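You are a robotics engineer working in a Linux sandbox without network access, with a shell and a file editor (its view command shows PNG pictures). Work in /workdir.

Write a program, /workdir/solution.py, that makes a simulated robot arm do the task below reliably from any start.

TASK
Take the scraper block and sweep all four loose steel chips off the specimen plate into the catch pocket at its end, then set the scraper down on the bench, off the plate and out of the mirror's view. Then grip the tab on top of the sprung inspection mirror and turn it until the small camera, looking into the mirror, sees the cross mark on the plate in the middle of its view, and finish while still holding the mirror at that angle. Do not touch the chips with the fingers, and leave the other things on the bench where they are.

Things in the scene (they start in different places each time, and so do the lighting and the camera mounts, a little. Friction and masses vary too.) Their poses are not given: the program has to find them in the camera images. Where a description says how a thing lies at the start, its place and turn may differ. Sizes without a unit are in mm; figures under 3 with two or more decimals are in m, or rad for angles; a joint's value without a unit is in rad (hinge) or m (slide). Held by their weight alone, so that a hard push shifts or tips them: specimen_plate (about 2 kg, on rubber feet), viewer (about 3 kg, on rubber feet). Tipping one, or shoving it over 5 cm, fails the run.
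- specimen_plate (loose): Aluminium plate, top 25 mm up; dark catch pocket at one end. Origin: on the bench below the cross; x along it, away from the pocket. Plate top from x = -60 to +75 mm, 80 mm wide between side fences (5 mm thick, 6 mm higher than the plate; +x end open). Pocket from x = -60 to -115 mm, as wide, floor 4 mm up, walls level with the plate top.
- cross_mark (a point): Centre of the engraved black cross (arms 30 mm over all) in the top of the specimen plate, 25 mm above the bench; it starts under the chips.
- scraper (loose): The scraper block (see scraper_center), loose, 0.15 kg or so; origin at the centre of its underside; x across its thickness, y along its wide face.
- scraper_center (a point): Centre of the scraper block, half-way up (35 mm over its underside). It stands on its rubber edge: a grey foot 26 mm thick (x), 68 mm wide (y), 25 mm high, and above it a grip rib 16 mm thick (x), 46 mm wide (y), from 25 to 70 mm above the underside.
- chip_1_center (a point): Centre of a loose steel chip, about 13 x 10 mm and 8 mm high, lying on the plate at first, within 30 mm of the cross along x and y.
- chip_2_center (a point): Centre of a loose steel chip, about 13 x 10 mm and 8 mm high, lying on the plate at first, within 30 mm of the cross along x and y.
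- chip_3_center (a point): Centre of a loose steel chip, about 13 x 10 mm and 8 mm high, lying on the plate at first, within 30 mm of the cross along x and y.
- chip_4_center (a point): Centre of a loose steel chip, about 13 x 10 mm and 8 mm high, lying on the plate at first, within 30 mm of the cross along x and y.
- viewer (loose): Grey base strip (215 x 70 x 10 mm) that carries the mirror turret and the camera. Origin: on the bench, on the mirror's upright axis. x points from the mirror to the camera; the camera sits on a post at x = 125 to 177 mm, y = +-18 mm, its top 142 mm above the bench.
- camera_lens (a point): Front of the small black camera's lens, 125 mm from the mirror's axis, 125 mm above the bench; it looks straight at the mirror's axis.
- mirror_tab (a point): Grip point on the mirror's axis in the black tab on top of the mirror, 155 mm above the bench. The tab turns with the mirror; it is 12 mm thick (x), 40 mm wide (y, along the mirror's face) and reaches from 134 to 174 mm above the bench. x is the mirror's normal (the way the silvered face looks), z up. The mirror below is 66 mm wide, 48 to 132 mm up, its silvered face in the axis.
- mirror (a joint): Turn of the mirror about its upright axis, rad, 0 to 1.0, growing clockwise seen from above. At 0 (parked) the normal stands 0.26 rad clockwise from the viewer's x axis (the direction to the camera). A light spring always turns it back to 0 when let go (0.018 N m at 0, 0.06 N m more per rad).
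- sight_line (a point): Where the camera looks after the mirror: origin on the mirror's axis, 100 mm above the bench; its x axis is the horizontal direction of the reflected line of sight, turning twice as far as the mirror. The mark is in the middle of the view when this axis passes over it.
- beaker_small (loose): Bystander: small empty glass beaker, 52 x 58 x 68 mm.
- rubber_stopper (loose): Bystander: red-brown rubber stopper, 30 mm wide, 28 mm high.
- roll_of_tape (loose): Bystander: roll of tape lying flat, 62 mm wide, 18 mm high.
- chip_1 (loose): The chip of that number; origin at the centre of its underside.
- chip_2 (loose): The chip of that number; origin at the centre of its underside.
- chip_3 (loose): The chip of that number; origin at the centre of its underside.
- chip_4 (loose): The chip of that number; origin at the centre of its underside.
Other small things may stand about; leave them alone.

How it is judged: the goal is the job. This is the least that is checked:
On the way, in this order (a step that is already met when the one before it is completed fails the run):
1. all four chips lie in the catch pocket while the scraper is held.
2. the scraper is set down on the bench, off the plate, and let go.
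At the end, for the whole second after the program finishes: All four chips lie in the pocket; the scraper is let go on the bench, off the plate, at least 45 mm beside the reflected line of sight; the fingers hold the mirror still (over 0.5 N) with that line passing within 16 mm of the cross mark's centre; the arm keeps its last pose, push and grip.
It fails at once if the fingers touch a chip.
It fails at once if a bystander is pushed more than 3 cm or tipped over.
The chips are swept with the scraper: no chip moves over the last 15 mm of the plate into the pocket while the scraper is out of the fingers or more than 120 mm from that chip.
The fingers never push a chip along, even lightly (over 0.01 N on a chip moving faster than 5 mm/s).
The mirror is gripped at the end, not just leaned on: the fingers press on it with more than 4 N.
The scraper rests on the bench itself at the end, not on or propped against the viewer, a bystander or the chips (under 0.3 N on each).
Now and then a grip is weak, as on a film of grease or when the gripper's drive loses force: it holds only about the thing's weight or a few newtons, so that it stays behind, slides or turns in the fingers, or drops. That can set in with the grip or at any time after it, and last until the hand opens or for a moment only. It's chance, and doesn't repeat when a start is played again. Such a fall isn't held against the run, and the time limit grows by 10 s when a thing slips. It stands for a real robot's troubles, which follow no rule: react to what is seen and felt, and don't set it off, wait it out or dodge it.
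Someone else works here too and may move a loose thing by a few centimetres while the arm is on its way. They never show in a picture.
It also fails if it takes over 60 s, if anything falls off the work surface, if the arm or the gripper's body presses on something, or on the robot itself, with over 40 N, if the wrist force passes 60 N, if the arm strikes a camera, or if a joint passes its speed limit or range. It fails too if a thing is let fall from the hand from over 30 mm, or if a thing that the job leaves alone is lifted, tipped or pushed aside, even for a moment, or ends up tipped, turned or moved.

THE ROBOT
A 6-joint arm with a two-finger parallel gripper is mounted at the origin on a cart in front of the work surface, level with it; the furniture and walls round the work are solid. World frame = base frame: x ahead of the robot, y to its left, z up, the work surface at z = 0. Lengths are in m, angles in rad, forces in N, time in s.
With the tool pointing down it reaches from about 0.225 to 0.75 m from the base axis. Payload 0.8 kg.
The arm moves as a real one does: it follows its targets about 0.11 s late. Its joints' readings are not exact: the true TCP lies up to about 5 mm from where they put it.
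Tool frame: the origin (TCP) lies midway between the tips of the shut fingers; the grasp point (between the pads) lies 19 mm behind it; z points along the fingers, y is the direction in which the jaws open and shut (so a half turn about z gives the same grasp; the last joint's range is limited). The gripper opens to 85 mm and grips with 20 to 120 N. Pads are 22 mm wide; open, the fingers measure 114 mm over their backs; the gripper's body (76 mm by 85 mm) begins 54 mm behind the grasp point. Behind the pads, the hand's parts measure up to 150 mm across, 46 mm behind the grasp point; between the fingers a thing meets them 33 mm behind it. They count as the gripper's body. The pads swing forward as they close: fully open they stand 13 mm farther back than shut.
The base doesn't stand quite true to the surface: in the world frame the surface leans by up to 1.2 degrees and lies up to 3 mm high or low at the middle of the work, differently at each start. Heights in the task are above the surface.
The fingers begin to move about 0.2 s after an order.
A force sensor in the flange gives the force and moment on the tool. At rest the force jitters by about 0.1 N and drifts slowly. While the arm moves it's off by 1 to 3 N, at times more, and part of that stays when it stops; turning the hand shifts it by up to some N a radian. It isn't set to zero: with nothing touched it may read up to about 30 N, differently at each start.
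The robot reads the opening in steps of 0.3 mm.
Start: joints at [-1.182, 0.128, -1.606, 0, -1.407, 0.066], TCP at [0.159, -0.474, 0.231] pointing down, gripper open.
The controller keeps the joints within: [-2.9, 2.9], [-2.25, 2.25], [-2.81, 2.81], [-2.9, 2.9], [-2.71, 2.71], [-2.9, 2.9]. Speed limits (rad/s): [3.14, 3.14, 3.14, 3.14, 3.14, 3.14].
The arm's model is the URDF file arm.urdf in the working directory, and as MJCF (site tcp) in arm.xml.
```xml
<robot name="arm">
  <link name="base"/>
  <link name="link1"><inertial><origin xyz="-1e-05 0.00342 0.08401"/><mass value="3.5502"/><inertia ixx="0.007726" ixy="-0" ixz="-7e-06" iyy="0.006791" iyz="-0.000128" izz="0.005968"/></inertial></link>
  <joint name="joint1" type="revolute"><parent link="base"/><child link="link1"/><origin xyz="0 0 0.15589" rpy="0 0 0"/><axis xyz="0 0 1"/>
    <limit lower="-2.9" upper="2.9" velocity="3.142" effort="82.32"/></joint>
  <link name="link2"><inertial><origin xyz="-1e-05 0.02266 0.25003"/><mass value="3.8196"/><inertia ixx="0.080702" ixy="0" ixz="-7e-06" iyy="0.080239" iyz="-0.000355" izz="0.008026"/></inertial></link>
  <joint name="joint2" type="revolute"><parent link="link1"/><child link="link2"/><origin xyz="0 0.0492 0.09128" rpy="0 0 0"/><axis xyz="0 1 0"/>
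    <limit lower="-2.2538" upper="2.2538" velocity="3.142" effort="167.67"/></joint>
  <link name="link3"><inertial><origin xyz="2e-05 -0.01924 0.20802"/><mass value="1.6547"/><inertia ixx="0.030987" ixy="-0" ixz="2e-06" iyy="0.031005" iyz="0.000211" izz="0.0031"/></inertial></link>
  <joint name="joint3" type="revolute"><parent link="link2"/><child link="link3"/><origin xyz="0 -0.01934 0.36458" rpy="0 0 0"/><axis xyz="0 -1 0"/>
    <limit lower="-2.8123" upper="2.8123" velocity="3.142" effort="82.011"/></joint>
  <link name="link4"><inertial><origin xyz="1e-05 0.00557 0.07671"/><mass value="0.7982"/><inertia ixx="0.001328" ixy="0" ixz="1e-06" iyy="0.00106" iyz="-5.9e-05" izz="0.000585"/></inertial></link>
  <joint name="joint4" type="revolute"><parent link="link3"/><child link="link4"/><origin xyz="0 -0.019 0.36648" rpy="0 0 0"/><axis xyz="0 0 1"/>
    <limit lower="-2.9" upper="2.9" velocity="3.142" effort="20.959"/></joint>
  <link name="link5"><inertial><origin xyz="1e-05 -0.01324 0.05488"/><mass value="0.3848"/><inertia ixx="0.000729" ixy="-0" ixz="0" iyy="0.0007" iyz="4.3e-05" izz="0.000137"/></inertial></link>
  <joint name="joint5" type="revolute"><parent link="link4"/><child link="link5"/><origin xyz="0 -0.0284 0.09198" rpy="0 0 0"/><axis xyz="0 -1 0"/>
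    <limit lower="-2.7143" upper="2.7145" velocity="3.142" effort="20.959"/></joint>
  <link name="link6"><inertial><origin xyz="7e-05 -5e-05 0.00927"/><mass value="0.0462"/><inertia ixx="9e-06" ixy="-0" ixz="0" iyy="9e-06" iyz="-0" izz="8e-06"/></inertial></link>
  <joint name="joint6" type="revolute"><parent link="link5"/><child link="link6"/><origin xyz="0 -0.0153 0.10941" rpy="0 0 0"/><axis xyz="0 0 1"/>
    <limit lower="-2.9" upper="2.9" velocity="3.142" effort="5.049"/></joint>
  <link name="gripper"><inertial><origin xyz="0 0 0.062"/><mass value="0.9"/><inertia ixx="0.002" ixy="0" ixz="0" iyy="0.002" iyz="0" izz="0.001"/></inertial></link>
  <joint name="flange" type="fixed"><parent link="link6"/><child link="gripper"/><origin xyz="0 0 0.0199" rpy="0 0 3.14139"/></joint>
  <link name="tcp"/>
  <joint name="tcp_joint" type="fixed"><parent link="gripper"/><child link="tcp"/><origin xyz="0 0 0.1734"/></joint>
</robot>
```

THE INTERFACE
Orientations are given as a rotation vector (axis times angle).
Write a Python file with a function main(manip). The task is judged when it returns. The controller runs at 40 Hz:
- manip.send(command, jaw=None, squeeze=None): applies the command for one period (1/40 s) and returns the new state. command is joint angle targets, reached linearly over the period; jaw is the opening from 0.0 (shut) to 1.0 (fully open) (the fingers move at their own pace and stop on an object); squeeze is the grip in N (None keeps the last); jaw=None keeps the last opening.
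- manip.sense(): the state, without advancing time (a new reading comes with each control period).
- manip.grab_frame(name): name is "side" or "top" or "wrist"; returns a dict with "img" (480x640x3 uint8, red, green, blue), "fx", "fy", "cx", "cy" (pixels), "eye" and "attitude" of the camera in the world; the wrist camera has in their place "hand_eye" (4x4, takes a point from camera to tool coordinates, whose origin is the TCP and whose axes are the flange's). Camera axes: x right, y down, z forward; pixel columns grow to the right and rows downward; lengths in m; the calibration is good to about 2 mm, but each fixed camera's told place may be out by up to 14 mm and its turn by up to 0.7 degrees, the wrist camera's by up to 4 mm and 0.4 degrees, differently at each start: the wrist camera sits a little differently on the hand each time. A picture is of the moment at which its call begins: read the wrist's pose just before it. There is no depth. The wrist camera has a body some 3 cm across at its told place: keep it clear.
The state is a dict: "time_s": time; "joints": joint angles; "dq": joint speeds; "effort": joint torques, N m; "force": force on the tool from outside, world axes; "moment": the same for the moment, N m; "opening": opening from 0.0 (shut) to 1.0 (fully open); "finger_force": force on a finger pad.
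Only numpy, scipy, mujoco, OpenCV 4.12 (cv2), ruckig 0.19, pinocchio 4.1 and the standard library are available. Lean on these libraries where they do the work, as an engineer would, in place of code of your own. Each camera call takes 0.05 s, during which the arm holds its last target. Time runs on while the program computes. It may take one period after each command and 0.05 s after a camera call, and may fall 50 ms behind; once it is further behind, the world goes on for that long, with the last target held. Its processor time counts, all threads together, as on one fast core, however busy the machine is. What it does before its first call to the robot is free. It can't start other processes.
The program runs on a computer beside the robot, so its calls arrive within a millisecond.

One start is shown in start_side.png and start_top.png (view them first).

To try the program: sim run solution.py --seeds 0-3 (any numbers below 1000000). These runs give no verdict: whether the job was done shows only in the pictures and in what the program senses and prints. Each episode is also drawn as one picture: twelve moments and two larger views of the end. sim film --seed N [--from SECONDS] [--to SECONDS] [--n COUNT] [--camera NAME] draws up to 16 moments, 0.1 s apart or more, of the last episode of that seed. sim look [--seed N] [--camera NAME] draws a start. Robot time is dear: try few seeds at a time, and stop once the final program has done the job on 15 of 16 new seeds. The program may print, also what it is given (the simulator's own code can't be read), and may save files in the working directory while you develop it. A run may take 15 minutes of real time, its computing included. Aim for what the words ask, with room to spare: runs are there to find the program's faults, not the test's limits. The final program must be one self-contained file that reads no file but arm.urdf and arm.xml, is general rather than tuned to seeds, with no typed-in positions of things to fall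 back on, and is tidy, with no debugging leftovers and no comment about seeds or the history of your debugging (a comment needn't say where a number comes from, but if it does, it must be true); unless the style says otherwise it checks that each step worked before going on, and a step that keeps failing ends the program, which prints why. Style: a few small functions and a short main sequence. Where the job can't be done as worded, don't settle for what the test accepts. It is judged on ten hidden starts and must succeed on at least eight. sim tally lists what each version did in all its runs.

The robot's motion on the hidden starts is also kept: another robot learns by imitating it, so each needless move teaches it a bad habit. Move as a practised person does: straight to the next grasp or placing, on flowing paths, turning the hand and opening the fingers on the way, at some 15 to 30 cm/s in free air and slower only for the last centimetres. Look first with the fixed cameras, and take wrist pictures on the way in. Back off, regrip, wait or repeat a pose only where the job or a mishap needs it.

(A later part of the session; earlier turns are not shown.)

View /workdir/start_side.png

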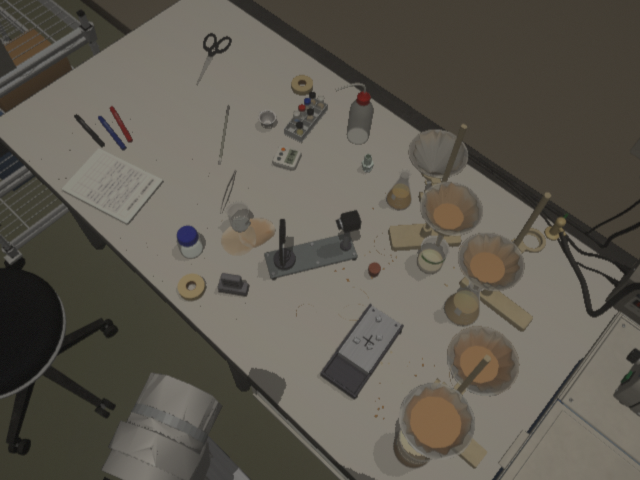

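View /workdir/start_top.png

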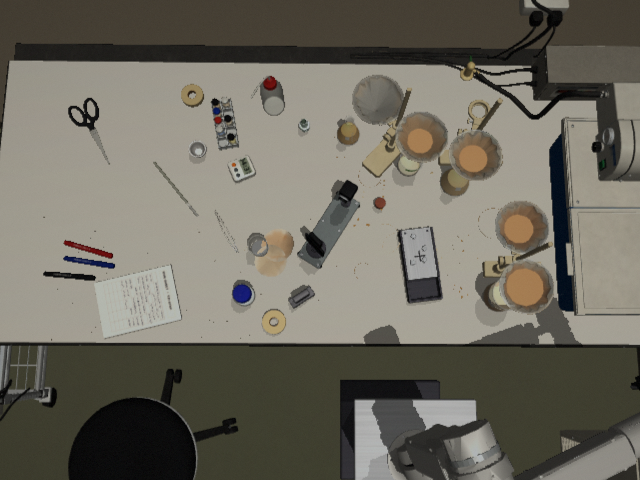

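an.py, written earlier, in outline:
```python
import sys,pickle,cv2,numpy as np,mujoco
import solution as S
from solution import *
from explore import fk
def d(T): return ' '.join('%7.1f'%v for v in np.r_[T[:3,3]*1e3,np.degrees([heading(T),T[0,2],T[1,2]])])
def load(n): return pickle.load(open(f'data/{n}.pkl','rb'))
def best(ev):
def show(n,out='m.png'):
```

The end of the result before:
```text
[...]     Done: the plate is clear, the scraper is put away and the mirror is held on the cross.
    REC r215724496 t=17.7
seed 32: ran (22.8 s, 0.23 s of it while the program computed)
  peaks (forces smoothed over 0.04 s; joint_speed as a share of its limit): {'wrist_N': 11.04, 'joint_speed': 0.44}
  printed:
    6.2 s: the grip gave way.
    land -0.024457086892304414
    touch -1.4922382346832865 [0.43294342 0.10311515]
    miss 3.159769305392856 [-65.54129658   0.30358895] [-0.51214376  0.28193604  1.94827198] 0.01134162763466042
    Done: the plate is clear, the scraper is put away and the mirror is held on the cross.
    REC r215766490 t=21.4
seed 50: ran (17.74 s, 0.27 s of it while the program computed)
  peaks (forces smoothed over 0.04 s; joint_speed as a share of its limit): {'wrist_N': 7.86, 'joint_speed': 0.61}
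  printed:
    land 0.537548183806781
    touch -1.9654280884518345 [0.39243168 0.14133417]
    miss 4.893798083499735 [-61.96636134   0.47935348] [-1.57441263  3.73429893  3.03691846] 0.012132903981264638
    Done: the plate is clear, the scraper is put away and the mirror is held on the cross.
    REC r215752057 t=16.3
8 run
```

```bash
cd /workdir; sim film --seed 7 --from 6.2 --to 7.3 --n 6; sim film --seed 7 --from 6.2 --to 7.3 --n 6 --camera top; sim film --seed 7 --from 6.2 --to 7.3 --n 6 --camera wrist; grep -v PADS last.txt | awk '/^r/{p=($1=="r215695244"||$1=="r215719674"||$1=="r215766490")} p'; ls -t pics | head -12
```

View /workdir/data/r215695244.png

```text
picture: /workdir/pics/part_0_7.png
picture: /workdir/pics/part_1_7.png
picture: /workdir/pics/part_2_7.png
r215719674
PLATE     0 t= 0.00   501.9   -88.5     0.0    10.9     0.0     0.0 q=0.92 
VIEWER    0 t= 0.00   573.3   382.9     0.0   -28.9     0.0     0.0 q=0.92 
SCRAPER   0 t= 0.00   446.7   209.4     0.0    74.9     0.0     0.0 q=1.00 
SCRAPER   1 t= 3.20   431.2   207.0    -0.7    77.1     0.5     0.5 q=0.91 
SCRAPER   2 t= 3.85   412.4   195.2    -2.4    76.3     0.7     0.5 q=0.93 
HELD      3 t= 6.03   419.3   188.2    44.3    74.4     1.0    -0.4 q=1.00 rel     0.1    -1.5    -0.7     0.0    -0.0    -0.5
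HELD      4 t= 6.65   504.5    53.0    48.4    41.7     0.8    -1.0 q=1.00 rel     0.0     0.0    -0.2     0.0    -0.0    -0.2
PLATE     5 t= 7.12   489.6   -90.8     1.0    11.2    -0.1     0.5 q=0.97 
HELD      5 t= 7.12   573.0   -55.5    48.3    15.6     0.3    -1.5 q=0.94 rel     0.0     0.1     0.0    -0.0     0.0    -0.3
PLATE     6 t= 7.35   489.3   -90.1     0.9    11.3     0.1     0.0 q=0.98 
HELD      6 t= 7.35   581.8   -73.9    45.1    11.2     0.3    -1.4 q=1.00 rel    -0.0     0.0     0.2     0.0     0.0     0.1
HELD      9 t=10.65   434.3   -93.7    59.6    11.1    -0.1    -0.7 q=0.85 rel     0.1    -0.7     0.6    -0.1    -0.0     0.8
HELD     10 t=12.95   408.5    37.8    -1.7    11.4     0.1    -0.7 q=0.97 rel     0.2    -0.8     5.4     0.0     0.0     0.7
HELD     11 t=13.72   410.0    46.5    88.1    11.2     0.0    -0.5 q=1.00 rel     0.1    -0.2    -0.3     0.0    -0.0     0.2
VIEWER   12 t=17.82   554.5   380.5    -7.5   -28.8     0.1     0.5 q=0.87 
MIRROR   12 t=17.82   555.4   381.5    -7.5   -43.8     0.6    -0.1 q=0.92 tab [556.99 381.21 147.45]
VIEWER   13 t=18.20   553.8   379.5    -7.5   -28.6     0.2     0.0 q=0.91 
MIRROR   13 t=18.20   554.1   380.0    -7.6   -43.7     0.6    -0.1 q=0.90 tab [555.62 379.63 147.42]
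VIEWER   14 t=20.35   553.3   379.3    -7.2   -28.7     0.2    -0.1 q=0.91 
MIRROR   14 t=20.35   553.7   379.8    -7.2   -63.1     0.3    -0.1 q=0.89 tab [554.61 379.53 147.78]
gaps []
r215695244
PLATE     0 t= 0.00   520.3     0.3     0.0   -14.5     0.0    -0.0 q=0.94 
VIEWER    0 t= 0.00   554.9   385.9     0.0   -28.6     0.0    -0.0 q=0.97 
SCRAPER   0 t= 0.00   438.5   185.4     0.0    94.6     0.0    -0.0 q=0.91 
SCRAPER   1 t= 3.13   436.7   176.4    -1.9    94.0     0.8    -0.2 q=0.96 
SCRAPER   2 t= 3.78   435.9   175.8    -4.1    94.0     0.3    -0.9 q=0.97 
HELD      3 t= 5.71   442.4   169.3    49.4   -82.9     0.8     0.1 q=1.00 rel    -0.1     0.6     3.3     0.1    -0.0     0.7
HELD      4 t= 6.33   541.1    41.9    33.9   -38.8    10.1    12.7 q=0.89 rel     0.5     4.8     4.8     0.0    -0.0     1.3
HELD      5 t= 6.66   577.2     2.0    41.3   -24.6     6.6    14.8 q=0.83 rel    -0.3    -0.1     8.4     0.0    -0.0    -0.1
HELD      6 t= 6.96   583.9    -1.0    43.1   -24.1     6.7    14.8 q=0.86 rel    -0.2    -0.0     2.6     0.0    -0.0    -0.1
HELD      7 t= 9.01   652.4   -27.8     6.4   -24.4     6.6    15.0 q=0.95 rel    -0.0    -0.0     6.1    -0.1    -0.0     0.2
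HELD      8 t=10.43   686.9     3.3    80.8   -24.7     6.7    14.9 q=0.96 rel     0.0    -0.0     4.2     0.1    -0.1    -0.1
HELD      9 t=12.98   659.0    45.8     2.7   -24.7     6.6    14.9 q=0.95 rel    -0.1    -0.0     2.2     0.0    -0.1     0.0
HELD     10 t=13.78   653.5    50.6   103.9   -24.8     6.4    14.9 q=0.93 rel    -0.0    -0.0     5.5     0.0    -0.1    -0.0
gaps []
r215766490
PLATE     0 t= 0.00   527.3   -18.6     0.0    -7.4     0.0    -0.0 q=1.00 
VIEWER    0 t= 0.00   542.7   279.6     0.0   -38.2     0.0    -0.0 q=0.98 
SCRAPER   0 t= 0.00   509.5   374.1     0.0   107.7    -0.0     0.0 q=0.99 
SCRAPER   1 t= 3.80   501.9   348.0   -10.2   105.9     0.1     0.1 q=0.87 
SCRAPER   2 t= 4.45   501.9   347.4    -9.7   106.2     0.4     0.1 q=0.91 
SCRAPER   3 t= 7.47   499.3   346.1    -5.9   -74.3     0.2    -0.2 q=0.95 
SCRAPER   4 t= 7.62   499.0   346.1    -7.8   -74.4     0.2    -0.2 q=0.97 
SCRAPER   5 t= 8.00   498.7   345.8    -9.5   -74.3     0.7    -0.1 q=0.94 
HELD      6 t=10.10   495.0   341.9    93.9   -72.0    -0.6    -0.3 q=1.00 rel     0.3     2.1     4.8    -0.0    -0.0    -1.1
HELD      7 t=10.68   395.3   262.6    96.3   -41.6    -0.4    -0.4 q=1.00 rel    -0.0    -0.0    -0.0    -0.0    -0.0    -0.1
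HELD      8 t=11.30   487.3   133.7    96.1   -25.6    -0.3    -0.5 q=1.00 rel     0.0     0.0     0.0     0.0    -0.0     0.1
PLATE     9 t=11.95   528.2   -41.4     6.8    -7.0    -0.3     1.0 q=0.78 
HELD      9 t=11.95   596.0    -6.7    96.3    -9.7    -0.2    -0.4 q=0.98 rel    -0.0     0.1     0.2     0.0    -0.0     0.1
PLATE    10 t=12.38   524.4   -43.9    -2.3    -7.6     0.6     0.6 q=0.95 
HELD     10 t=12.38   611.5   -44.5    62.6    -7.1    -0.1    -0.5 q=1.00 rel    -0.0     0.1     0.2     0.0    -0.0    -0.1
HELD     13 t=15.55   468.5   -27.7    60.2    -7.8    -0.3    -0.4 q=1.00 rel     0.0     0.0     0.3    -0.1    -0.0     0.0
VIEWER   14 t=18.93   538.5   254.3    -2.7   -38.2    -0.4    -0.0 q=0.66 
VIEWER   15 t=19.07   538.6   255.3    -3.5   -38.8    -0.0    -0.0 q=0.90 
MIRROR   15 t=19.07   537.3   254.4    -3.6   -53.2     0.3     0.3 q=0.95 tab [538.23 255.28 151.43]
VIEWER   16 t=19.30   537.8   254.2    -4.1   -38.6    -0.4    -0.2 q=0.87 
MIRROR   16 t=19.30   537.3   254.1    -4.2   -53.2    -0.1     0.0 q=0.97 tab [537.09 254.12 150.83]
VIEWER   17 t=21.25   537.7   254.3    -4.1   -38.6    -0.1     0.0 q=0.92 
MIRROR   17 t=21.25   535.9   253.6    -4.0   -65.9     0.1    -0.3 q=1.00 tab [536.05 252.7  150.96]
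gaps []
part_2_7.png
part_1_7.png
part_0_7.png
film_30_50.png
film_30_32.png
film_30_20.png
film_30_11.png
film_30_10.png
film_30_9.png
film_30_8.png
film_30_7.png
film_22_46.png
```

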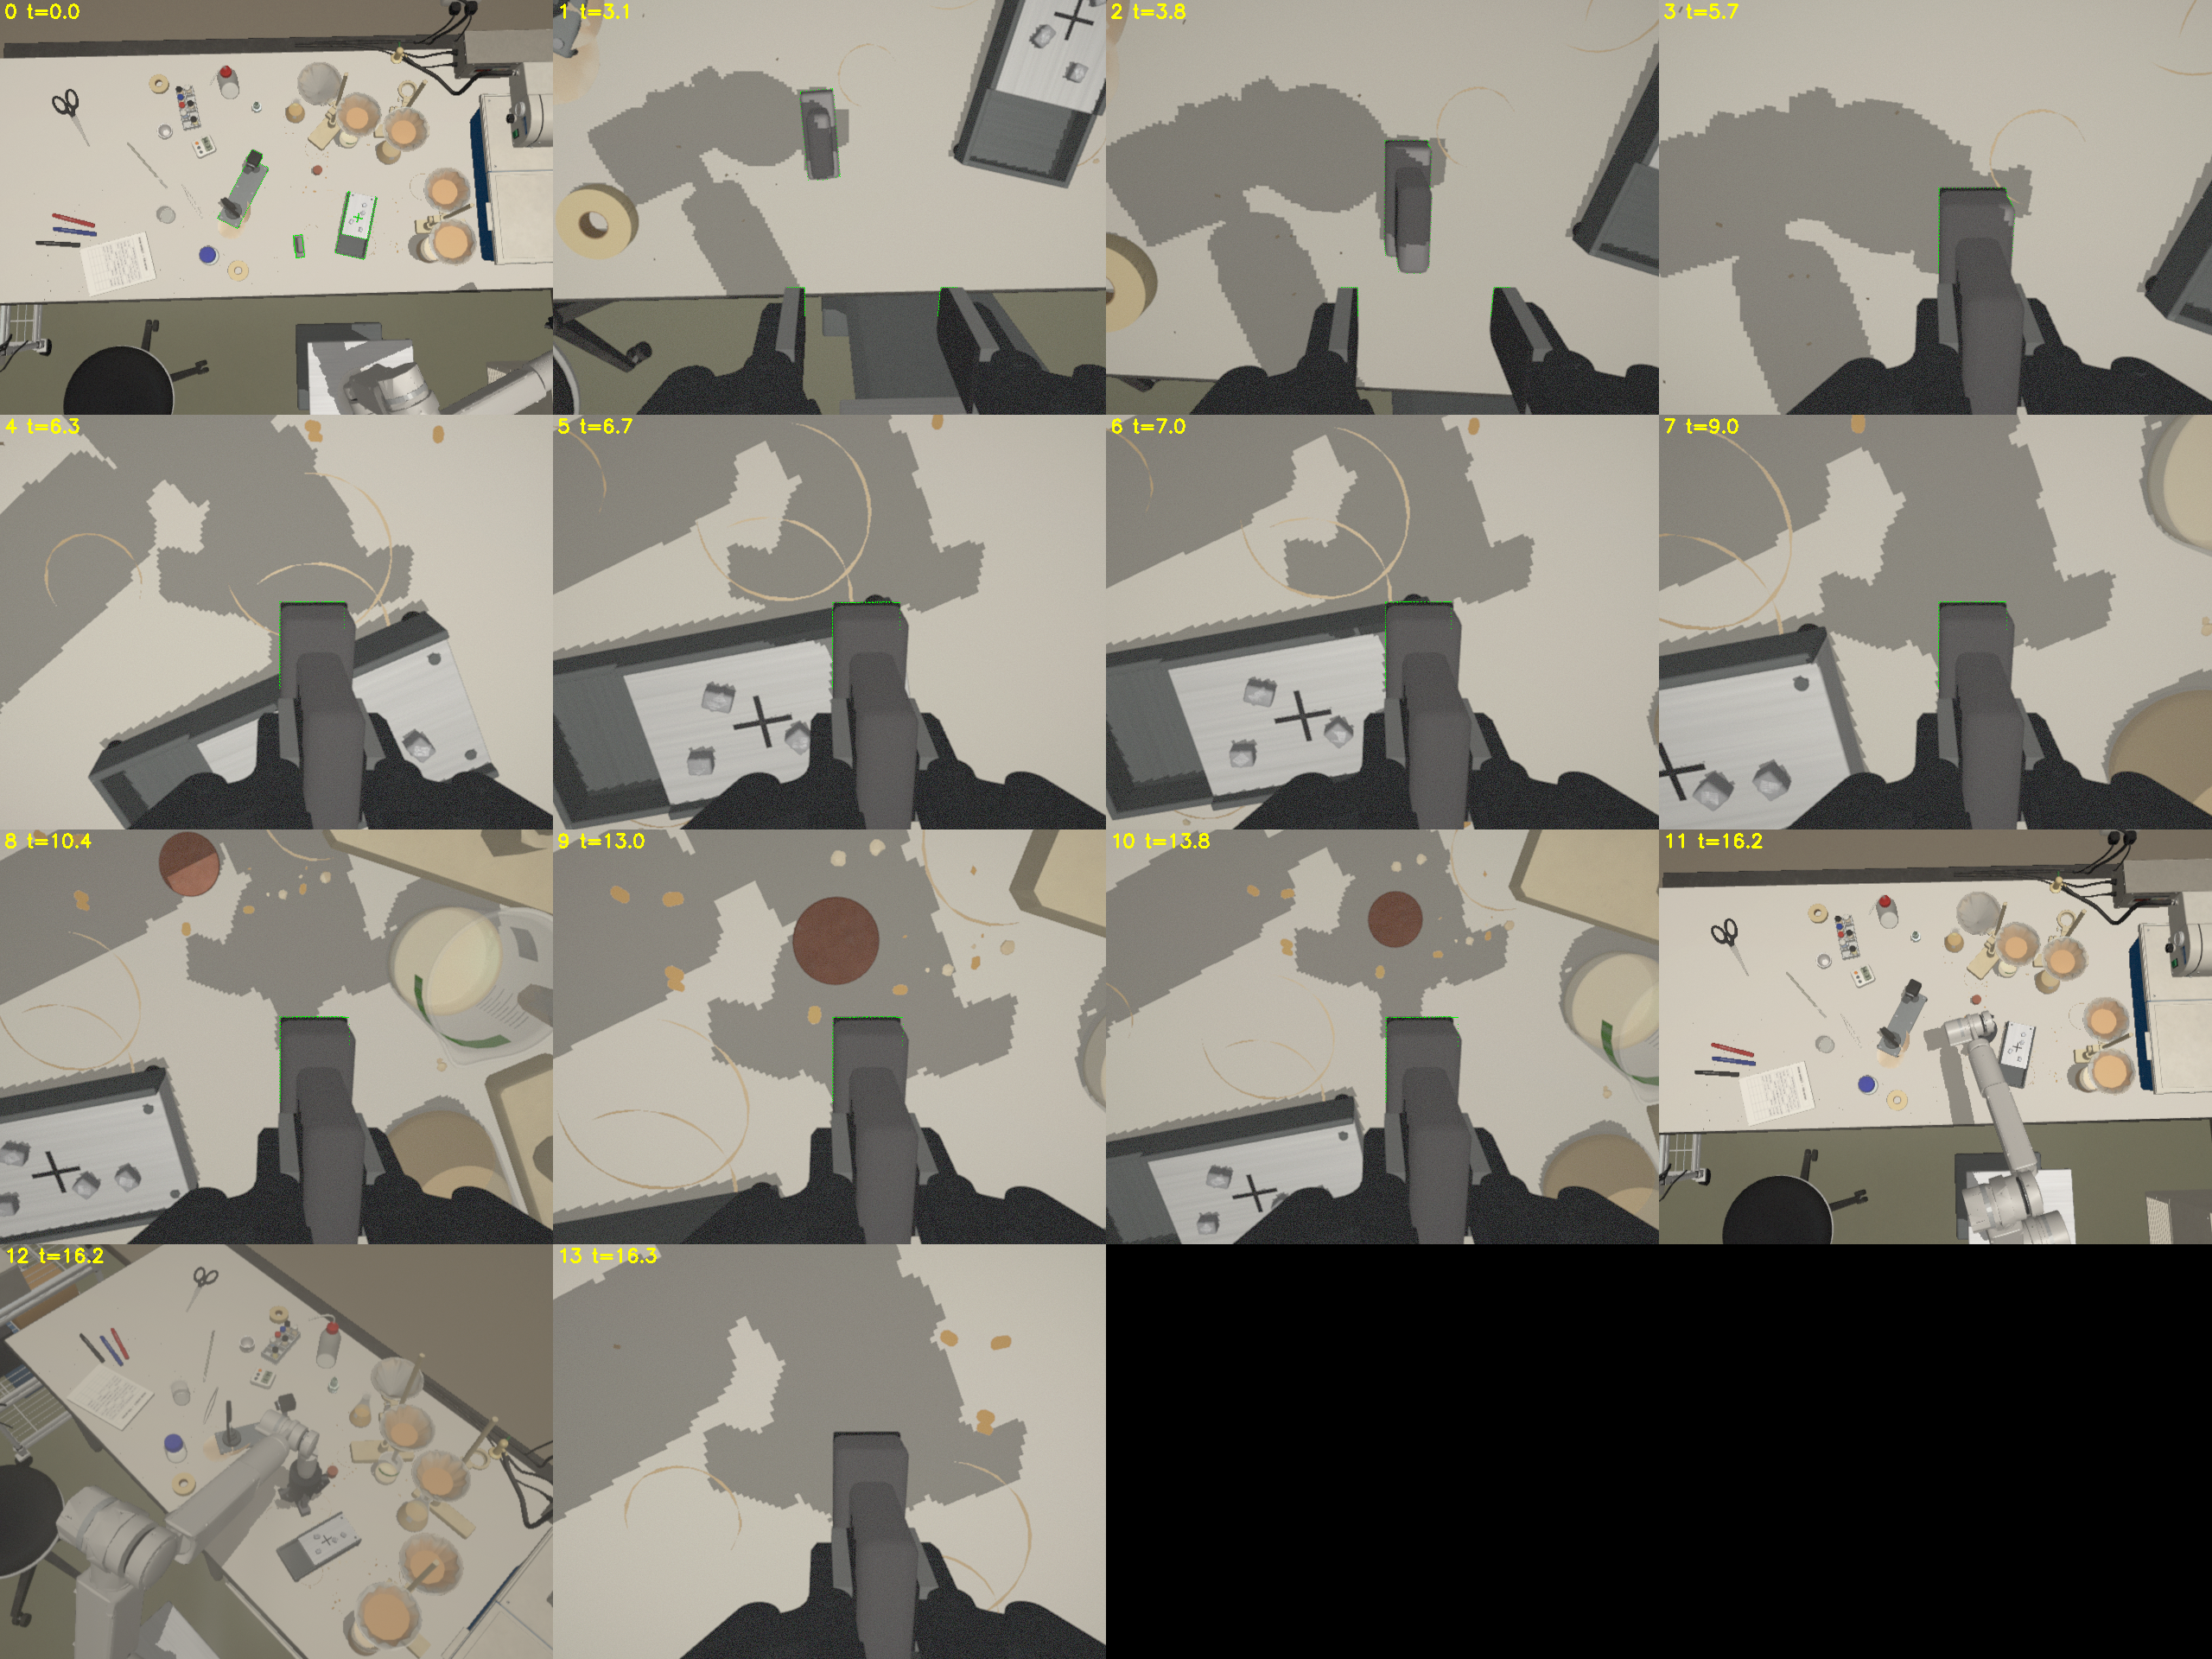

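View /workdir/pics/part_0_7.png

View /workdir/pics/part_1_7.png

View /workdir/pics/part_2_7.png

View /workdir/data/r215766490_p.png

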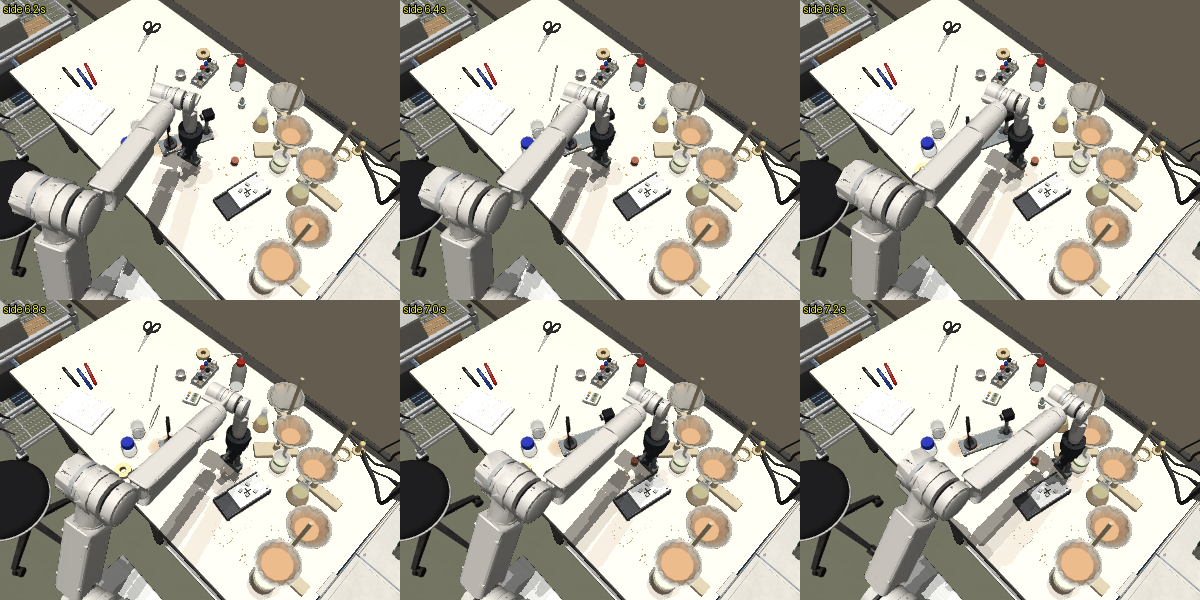

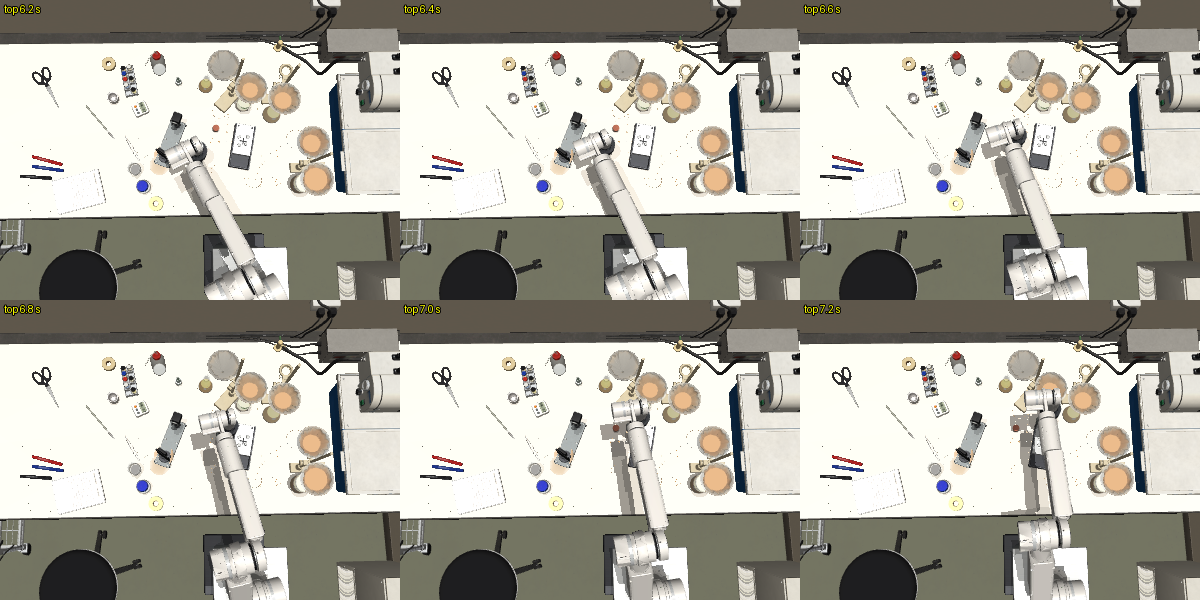

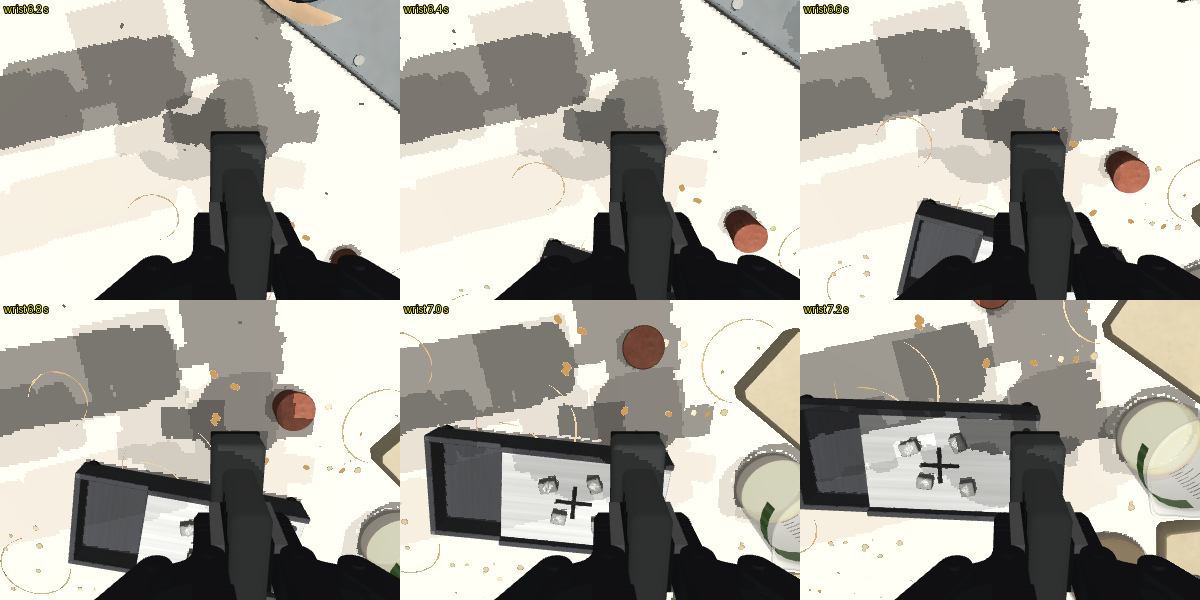

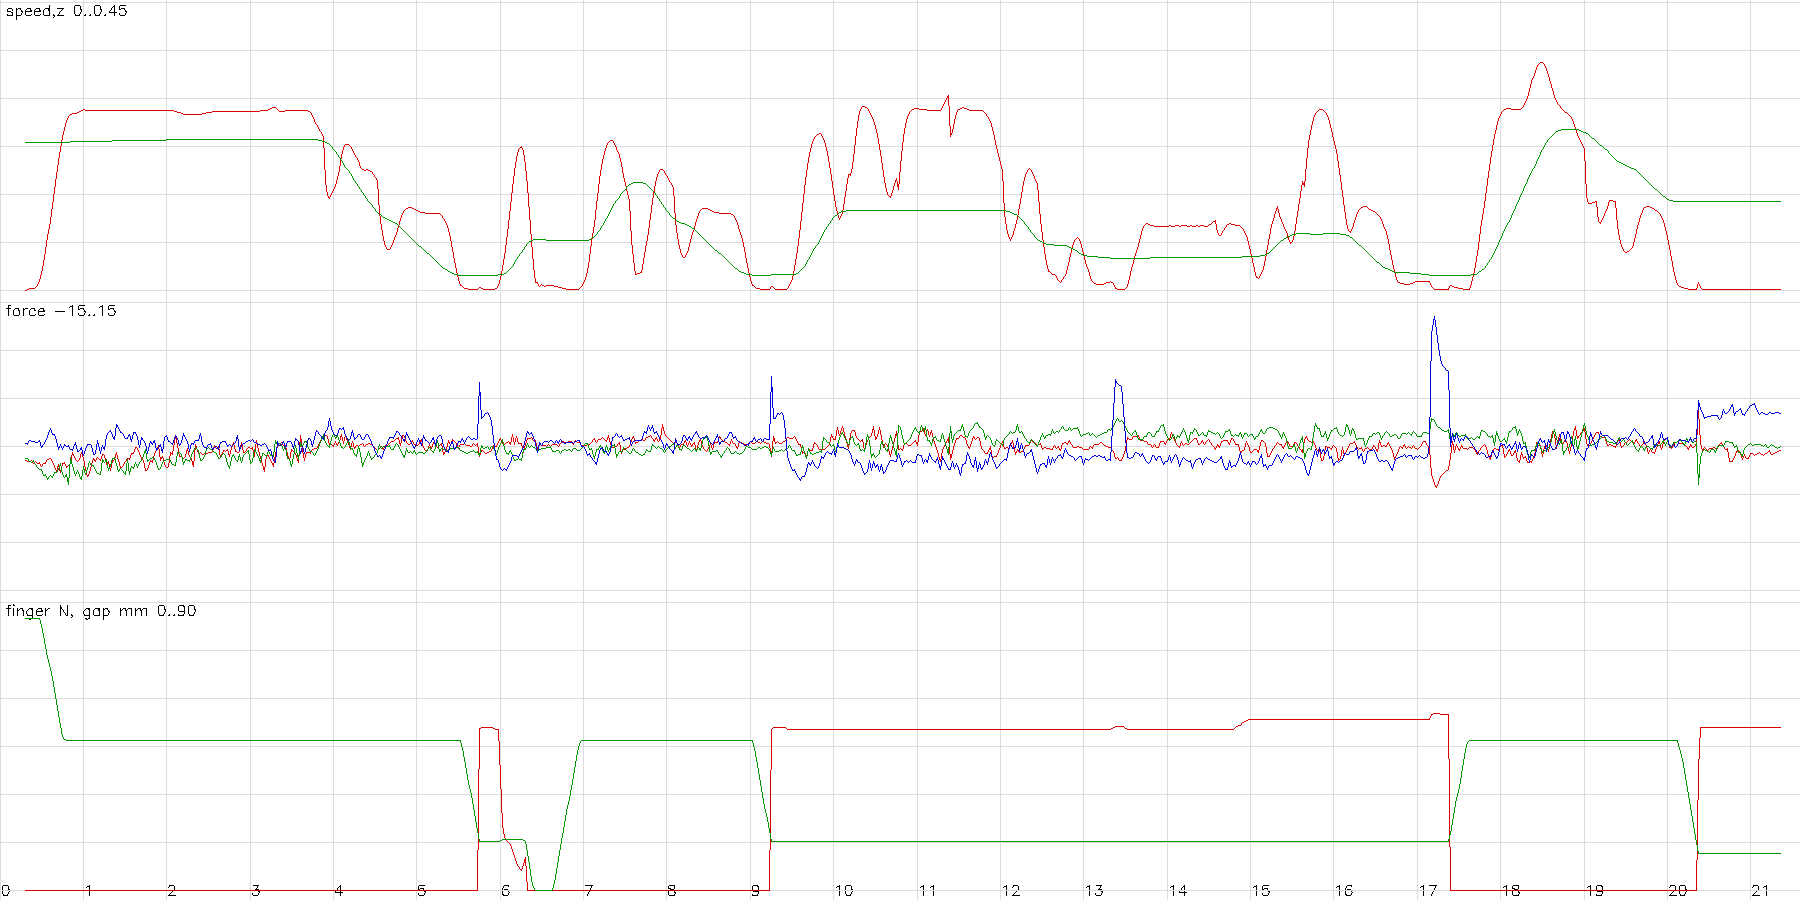

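```bash
cd /workdir; cat > held.py <<'E'
from an import *
import glob
STILL=(1e-5,)*6
def hyp(E,drop,tilt): return E@moved([0,0,.05-drop,tilt,0,0])@frame(0,0,-.05,0)
rows=[]
for f in sorted(glob.glob('data/r*.pkl')):
    if int(f[6:-4])<215391000: continue
    log,fr,ev=load(f[5:-4])
    hs=[e for e in best(ev) if e[0]=='HELD']
    good=[e for e in hs if e[7]>.985]
    if not good: continue
    ref=np.linalg.inv(good[0][3])@good[0][6]
    pl=[e for e in ev if e[0]=='HELD'];shift=np.linalg.inv(pl[0][3])@pl[0][2]
    for x in fr:
        if x['name']!='wrist' or not 15<x['s']['opening']*85<17: continue
        v=View(x,shift,np.eye(4),finger_blocks(.016))
        still=fit(HELD,v,ref,STILL,(3,))[1];T,q=fit(HELD,v,ref,IN_JAWS,(12,6,3));n=len(HELD.outline(T,v)[0])
        off=[fit(HELD,v,hyp(ref,a,b),STILL,(3,))[1] for a,b in((.006,0),(.012,0),(0,.06),(0,-.06),(.012,-.06),(.012,.06))]
        alt=[fit(HELD,v,hyp(ref,a,b),IN_JAWS,(16,6,3)) for a in(0,.012,.024) for b in(-.25,0,.25)]
        alt=[(q2,len(HELD.outline(T2,v)[0])) for T2,q2 in alt if abs((np.linalg.inv(ref)@T2)[2,1])>.08 or abs((np.linalg.inv(ref)@T2)[2,3])>.006]
        r=np.linalg.inv(ref)@T
        print(f[5:-4],x['k'],'still %.2f fit %.2f n=%d'%(still,q,n),(np.r_[r[1:3,3]*1e3,np.degrees(r[2,1])]).round(1),'off',np.round(off,2),'alt %.2f %d'%max(alt))
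E
python3 held.py | awk 'NR<=200'
```

```text
r215391462 3 still 0.91 fit 0.91 n=117 [0.  0.  0.2] off [0.6  0.56 0.63 0.64 0.57 0.57] alt 0.82 153
r215391462 4 still 1.00 fit 1.00 n=117 [ 0.   0.1 -0. ] off [0.69 0.64 0.71 0.72 0.67 0.63] alt 0.91 152
r215391462 5 still 0.96 fit 0.97 n=117 [0.2 0.6 0.4] off [0.69 0.64 0.69 0.66 0.67 0.62] alt 0.92 147
r215393307 3 still 0.70 fit 0.69 n=72 [ 2.  -0.5  2.8] off [0.54 0.28 0.59 0.46 0.36 0.42] alt 0.61 68
r215393307 4 still 1.00 fit 1.00 n=69 [-0.  -0.  -0.1] off [0.5  0.28 0.51 0.56 0.29 0.36] alt 0.85 122
r215393307 5 still 0.93 fit 0.93 n=69 [-0.  -0.3  0.1] off [0.48 0.1  0.5  0.46 0.09 0.11] alt 0.95 122
r215393307 6 still 0.71 fit 0.83 n=70 [2.3 5.5 3.4] off [0.35 0.16 0.41 0.41 0.12 0.21] alt 0.88 122
r215395086 3 still 0.86 fit 0.86 n=70 [-0.   0.  -0.1] off [0.49 0.42 0.48 0.51 0.42 0.46] alt 0.72 121
r215395086 4 still 1.00 fit 1.00 n=70 [-0. -0.  0.] off [0.5  0.45 0.54 0.53 0.42 0.44] alt 0.94 121
r215395086 5 still 0.99 fit 0.99 n=70 [-0.1 -0.2 -0.1] off [0.47 0.33 0.51 0.52 0.28 0.37] alt 0.92 121
r215397923 3 still 0.92 fit 0.92 n=69 [0.  0.  0.1] off [0.51 0.38 0.49 0.44 0.28 0.38] alt 0.88 121
r215397923 4 still 1.00 fit 1.00 n=69 [-0.  -0.1  0. ] off [0.49 0.39 0.52 0.54 0.35 0.4 ] alt 0.93 68
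r215397923 5 still 1.00 fit 1.00 n=69 [0.1 0.1 0.3] off [0.49 0.36 0.51 0.52 0.3  0.46] alt 0.93 121
r215416002 3 still 1.00 fit 1.00 n=69 [-0.  -0.1 -0. ] off [0.5  0.35 0.54 0.55 0.23 0.44] alt 0.92 122
r215416002 4 still 1.00 fit 1.00 n=69 [-0.  -0.2  0.1] off [0.55 0.52 0.63 0.54 0.25 0.42] alt 0.94 122
r215416002 5 still 1.00 fit 1.00 n=70 [0.1 0.3 0.2] off [0.48 0.26 0.5  0.49 0.18 0.29] alt 0.92 105
r215416002 8 still 0.51 fit 0.92 n=70 [-0.4 -3.5 -1.4] off [0.64 0.62 0.53 0.38 0.64 0.36] alt 0.90 123
r215422446 3 still 0.93 fit 0.94 n=68 [-0.   0.   0.1] off [0.39 0.31 0.43 0.46 0.3  0.32] alt 0.86 102
r215422446 4 still 1.00 fit 1.00 n=68 [-0.  0. -0.] off [0.5  0.37 0.54 0.55 0.38 0.42] alt 0.92 121
r215422446 5 still 1.00 fit 1.00 n=69 [ 0.  -0.3  0.4] off [0.5  0.37 0.58 0.55 0.34 0.4 ] alt 0.94 121
r215422446 6 still 0.70 fit 0.78 n=69 [2.8 9.8 1.4] off [0.37 0.41 0.46 0.42 0.37 0.35] alt 0.86 114
r215695244 3 still 1.00 fit 1.00 n=116 [ 0.   0.1 -0. ] off [0.69 0.64 0.71 0.73 0.64 0.64] alt 0.95 152
r215695244 4 still 0.83 fit 0.83 n=116 [ 0.  -0.2  0.5] off [0.59 0.53 0.55 0.55 0.53 0.51] alt 0.89 172
r215695244 5 still 0.81 fit 0.81 n=116 [0.1 0.1 0.1] off [0.57 0.52 0.58 0.54 0.5  0.49] alt 0.74 151
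r215695244 6 still 0.87 fit 0.91 n=116 [0.2 0.3 0.4] off [0.62 0.59 0.59 0.59 0.59 0.54] alt 0.83 113
r215695244 7 still 1.00 fit 1.00 n=116 [0.1 0.1 0. ] off [0.69 0.63 0.71 0.72 0.64 0.62] alt 0.92 171
r215695244 8 still 1.00 fit 1.00 n=116 [-0.1 -0.4  0.1] off [0.69 0.64 0.71 0.73 0.64 0.62] alt 0.96 171
r215695244 9 still 1.00 fit 1.00 n=116 [0.1 0.  0.2] off [0.68 0.63 0.71 0.73 0.65 0.62] alt 0.96 173
r215695244 10 still 1.00 fit 1.00 n=116 [-0.1 -0.4  0.1] off [0.69 0.64 0.71 0.73 0.63 0.62] alt 0.95 171
r215695244 13 still 1.00 fit 1.00 n=116 [0.1 0.1 0.1] off [0.69 0.63 0.71 0.73 0.65 0.62] alt 0.92 149
r215710934 3 still 1.00 fit 1.00 n=115 [ 0.   0.1 -0. ] off [0.7  0.62 0.72 0.72 0.58 0.62] alt 0.95 116
r215710934 4 still 0.95 fit 0.94 n=116 [-0.2 -0.4 -0.1] off [0.46 0.14 0.67 0.61 0.08 0.18] alt 0.92 150
r215710934 5 still 1.00 fit 1.00 n=115 [-0.4 -0.6 -0. ] off [0.49 0.19 0.73 0.7  0.12 0.24] alt 0.96 168
r215710934 6 still 0.99 fit 1.00 n=115 [-0.4 -0.5 -0.4] off [0.53 0.23 0.71 0.71 0.14 0.23] alt 0.95 168
r215710934 7 still 0.67 fit 1.00 n=113 [-0.1  2.4 -0.4] off [0.41 0.06 0.65 0.48 0.03 0.07] alt 0.95 112
r215710934 8 still 0.58 fit 0.85 n=112 [ 0.2  3.4 -0.7] off [0.49 0.32 0.57 0.48 0.32 0.34] alt 0.80 170
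r215710934 9 still 0.65 fit 0.95 n=112 [ 0.2  3.4 -0.7] off [0.54 0.34 0.65 0.55 0.29 0.36] alt 0.88 114
r215719674 3 still 1.00 fit 1.00 n=70 [ 0.  -0.   0.1] off [0.47 0.19 0.52 0.54 0.12 0.26] alt 0.91 121
r215719674 4 still 1.00 fit 1.00 n=70 [ 0.  -0.2  0.2] off [0.47 0.26 0.51 0.52 0.16 0.31] alt 0.90 121
r215719674 5 still 0.94 fit 0.94 n=70 [ 0.1 -0.1  0.5] off [0.49 0.23 0.53 0.51 0.19 0.23] alt 0.89 121
r215719674 6 still 1.00 fit 1.00 n=70 [0.1 0.1 0.3] off [0.47 0.23 0.51 0.52 0.18 0.32] alt 0.92 121
r215719674 7 still 0.96 fit 0.97 n=70 [-0.2 -0.2  0.6] off [0.22 0.05 0.49 0.39 0.11 0.07] alt 0.92 121
r215719674 8 still 0.55 fit 0.81 n=70 [-0.3  1.1  0. ] off [0.37 0.18 0.43 0.25 0.1  0.14] alt 0.69 67
r215719674 9 still 0.57 fit 0.85 n=69 [-0.6  0.6 -0.5] off [0.27 0.15 0.35 0.3  0.07 0.14] alt 0.68 65
r215719674 10 still 0.41 fit 0.96 n=67 [-0.7  5.5 -0.4] off [0.07 0.03 0.35 0.49 0.01 0.03] alt 0.92 119
r215719674 11 still 0.19 fit 1.00 n=67 [-0.9  5.2 -0.6] off [0.07 0.03 0.12 0.33 0.01 0.08] alt 0.94 119
r215720277 3 still 1.00 fit 1.00 n=69 [-0. -0.  0.] off [0.48 0.19 0.5  0.54 0.09 0.25] alt 0.92 67
r215720277 4 still 1.00 fit 1.00 n=69 [ 0.  -0.   0.1] off [0.49 0.15 0.51 0.55 0.08 0.21] alt 0.91 68
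r215720277 5 still 0.87 fit 0.87 n=69 [0.2 0.2 0.1] off [0.48 0.3  0.63 0.54 0.07 0.23] alt 0.91 102
r215720277 6 still 1.00 fit 1.00 n=69 [ 0.  -0.   0.1] off [0.49 0.15 0.5  0.54 0.08 0.18] alt 0.91 67
r215720277 7 still 1.00 fit 1.00 n=69 [ 0.1 -0.1  0.1] off [0.48 0.29 0.5  0.54 0.21 0.36] alt 0.93 103
r215720277 8 still 1.00 fit 1.00 n=69 [ 0.1  0.3 -0.1] off [0.49 0.36 0.51 0.54 0.3  0.4 ] alt 0.89 67
r215720277 9 still 0.99 fit 0.99 n=69 [ 0.4  1.1 -0.1] off [0.47 0.39 0.5  0.51 0.3  0.41] alt 0.87 66
r215720277 10 still 1.00 fit 1.00 n=69 [0.2 0.4 0. ] off [0.49 0.26 0.57 0.52 0.18 0.35] alt 0.93 66
r215724496 3 still 1.00 fit 1.00 n=69 [-0.  -0.1 -0. ] off [0.48 0.4  0.51 0.56 0.31 0.43] alt 0.90 122
r215724496 4 still 1.00 fit 1.00 n=69 [-0.1  0.1 -0.2] off [0.48 0.41 0.51 0.55 0.29 0.42] alt 0.93 122
r215724496 5 still 1.00 fit 1.00 n=69 [-0.   0.3 -0.2] off [0.48 0.41 0.5  0.54 0.37 0.43] alt 0.91 122
r215724496 6 still 1.00 fit 1.00 n=69 [ 0.   0.1 -0.1] off [0.48 0.41 0.49 0.55 0.4  0.43] alt 0.91 122
r215724496 7 still 1.00 fit 1.00 n=69 [ 0.2  0.9 -0.1] off [0.49 0.42 0.5  0.53 0.39 0.41] alt 0.89 122
r215724496 8 still 0.94 fit 0.95 n=69 [ 0.2  0.9 -0.1] off [0.43 0.38 0.42 0.45 0.37 0.37] alt 0.90 102
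r215724496 9 still 1.00 fit 1.00 n=69 [-0.2 -0.4  0. ] off [0.49 0.4  0.48 0.54 0.31 0.37] alt 0.94 103
r215724496 10 still 0.96 fit 0.96 n=69 [ 0.1  0.4 -0.1] off [0.45 0.4  0.43 0.5  0.38 0.37] alt 0.89 122
r215752057 3 still 1.00 fit 1.00 n=68 [-0. -0. -0.] off [0.49 0.25 0.55 0.51 0.16 0.23] alt 0.95 121
r215752057 4 still 1.00 fit 1.00 n=68 [-0.2 -0.5 -0.1] off [0.49 0.16 0.44 0.53 0.13 0.15] alt 0.95 121
r215752057 5 still 1.00 fit 1.00 n=68 [-0.1 -0.3 -0. ] off [0.49 0.28 0.45 0.52 0.17 0.29] alt 0.94 121
r215752057 6 still 1.00 fit 1.00 n=68 [-0.1 -0.2 -0.2] off [0.49 0.33 0.44 0.52 0.24 0.32] alt 0.94 121
r215752057 7 still 1.00 fit 1.00 n=68 [-0.1 -0.2 -0.2] off [0.46 0.32 0.45 0.52 0.24 0.3 ] alt 0.92 121
r215752057 8 still 1.00 fit 1.00 n=68 [-0.1 -0.3  0.1] off [0.28 0.04 0.51 0.43 0.06 0.07] alt 0.93 121
r215752057 9 still 0.97 fit 0.99 n=68 [-0. -0. -0.] off [0.36 0.13 0.48 0.41 0.1  0.12] alt 0.91 121
r215766490 6 still 1.00 fit 1.00 n=69 [-0.  -0.1  0.1] off [0.48 0.43 0.53 0.56 0.37 0.44] alt 0.92 122
r215766490 7 still 1.00 fit 1.00 n=69 [-0.  -0.   0.1] off [0.48 0.42 0.51 0.55 0.4  0.41] alt 0.91 67
r215766490 8 still 1.00 fit 1.00 n=69 [0. 0. 0.] off [0.49 0.4  0.51 0.56 0.37 0.43] alt 0.92 105
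r215766490 9 still 0.97 fit 0.98 n=70 [ 0.1  0.2 -0. ] off [0.48 0.41 0.49 0.56 0.41 0.39] alt 0.91 101
r215766490 10 still 1.00 fit 1.00 n=69 [0.1 0.3 0. ] off [0.52 0.49 0.56 0.53 0.45 0.47] alt 0.92 105
r215766490 11 still 1.00 fit 1.00 n=69 [0.2 0.4 0.2] off [0.49 0.39 0.51 0.53 0.41 0.41] alt 0.93 102
r215766490 12 still 1.00 fit 1.00 n=69 [0.2 0.6 0.1] off [0.5  0.45 0.52 0.49 0.38 0.39] alt 0.92 70
r215766490 13 still 1.00 fit 1.00 n=69 [0.2 0.6 0. ] off [0.49 0.36 0.52 0.48 0.35 0.39] alt 0.91 121
```

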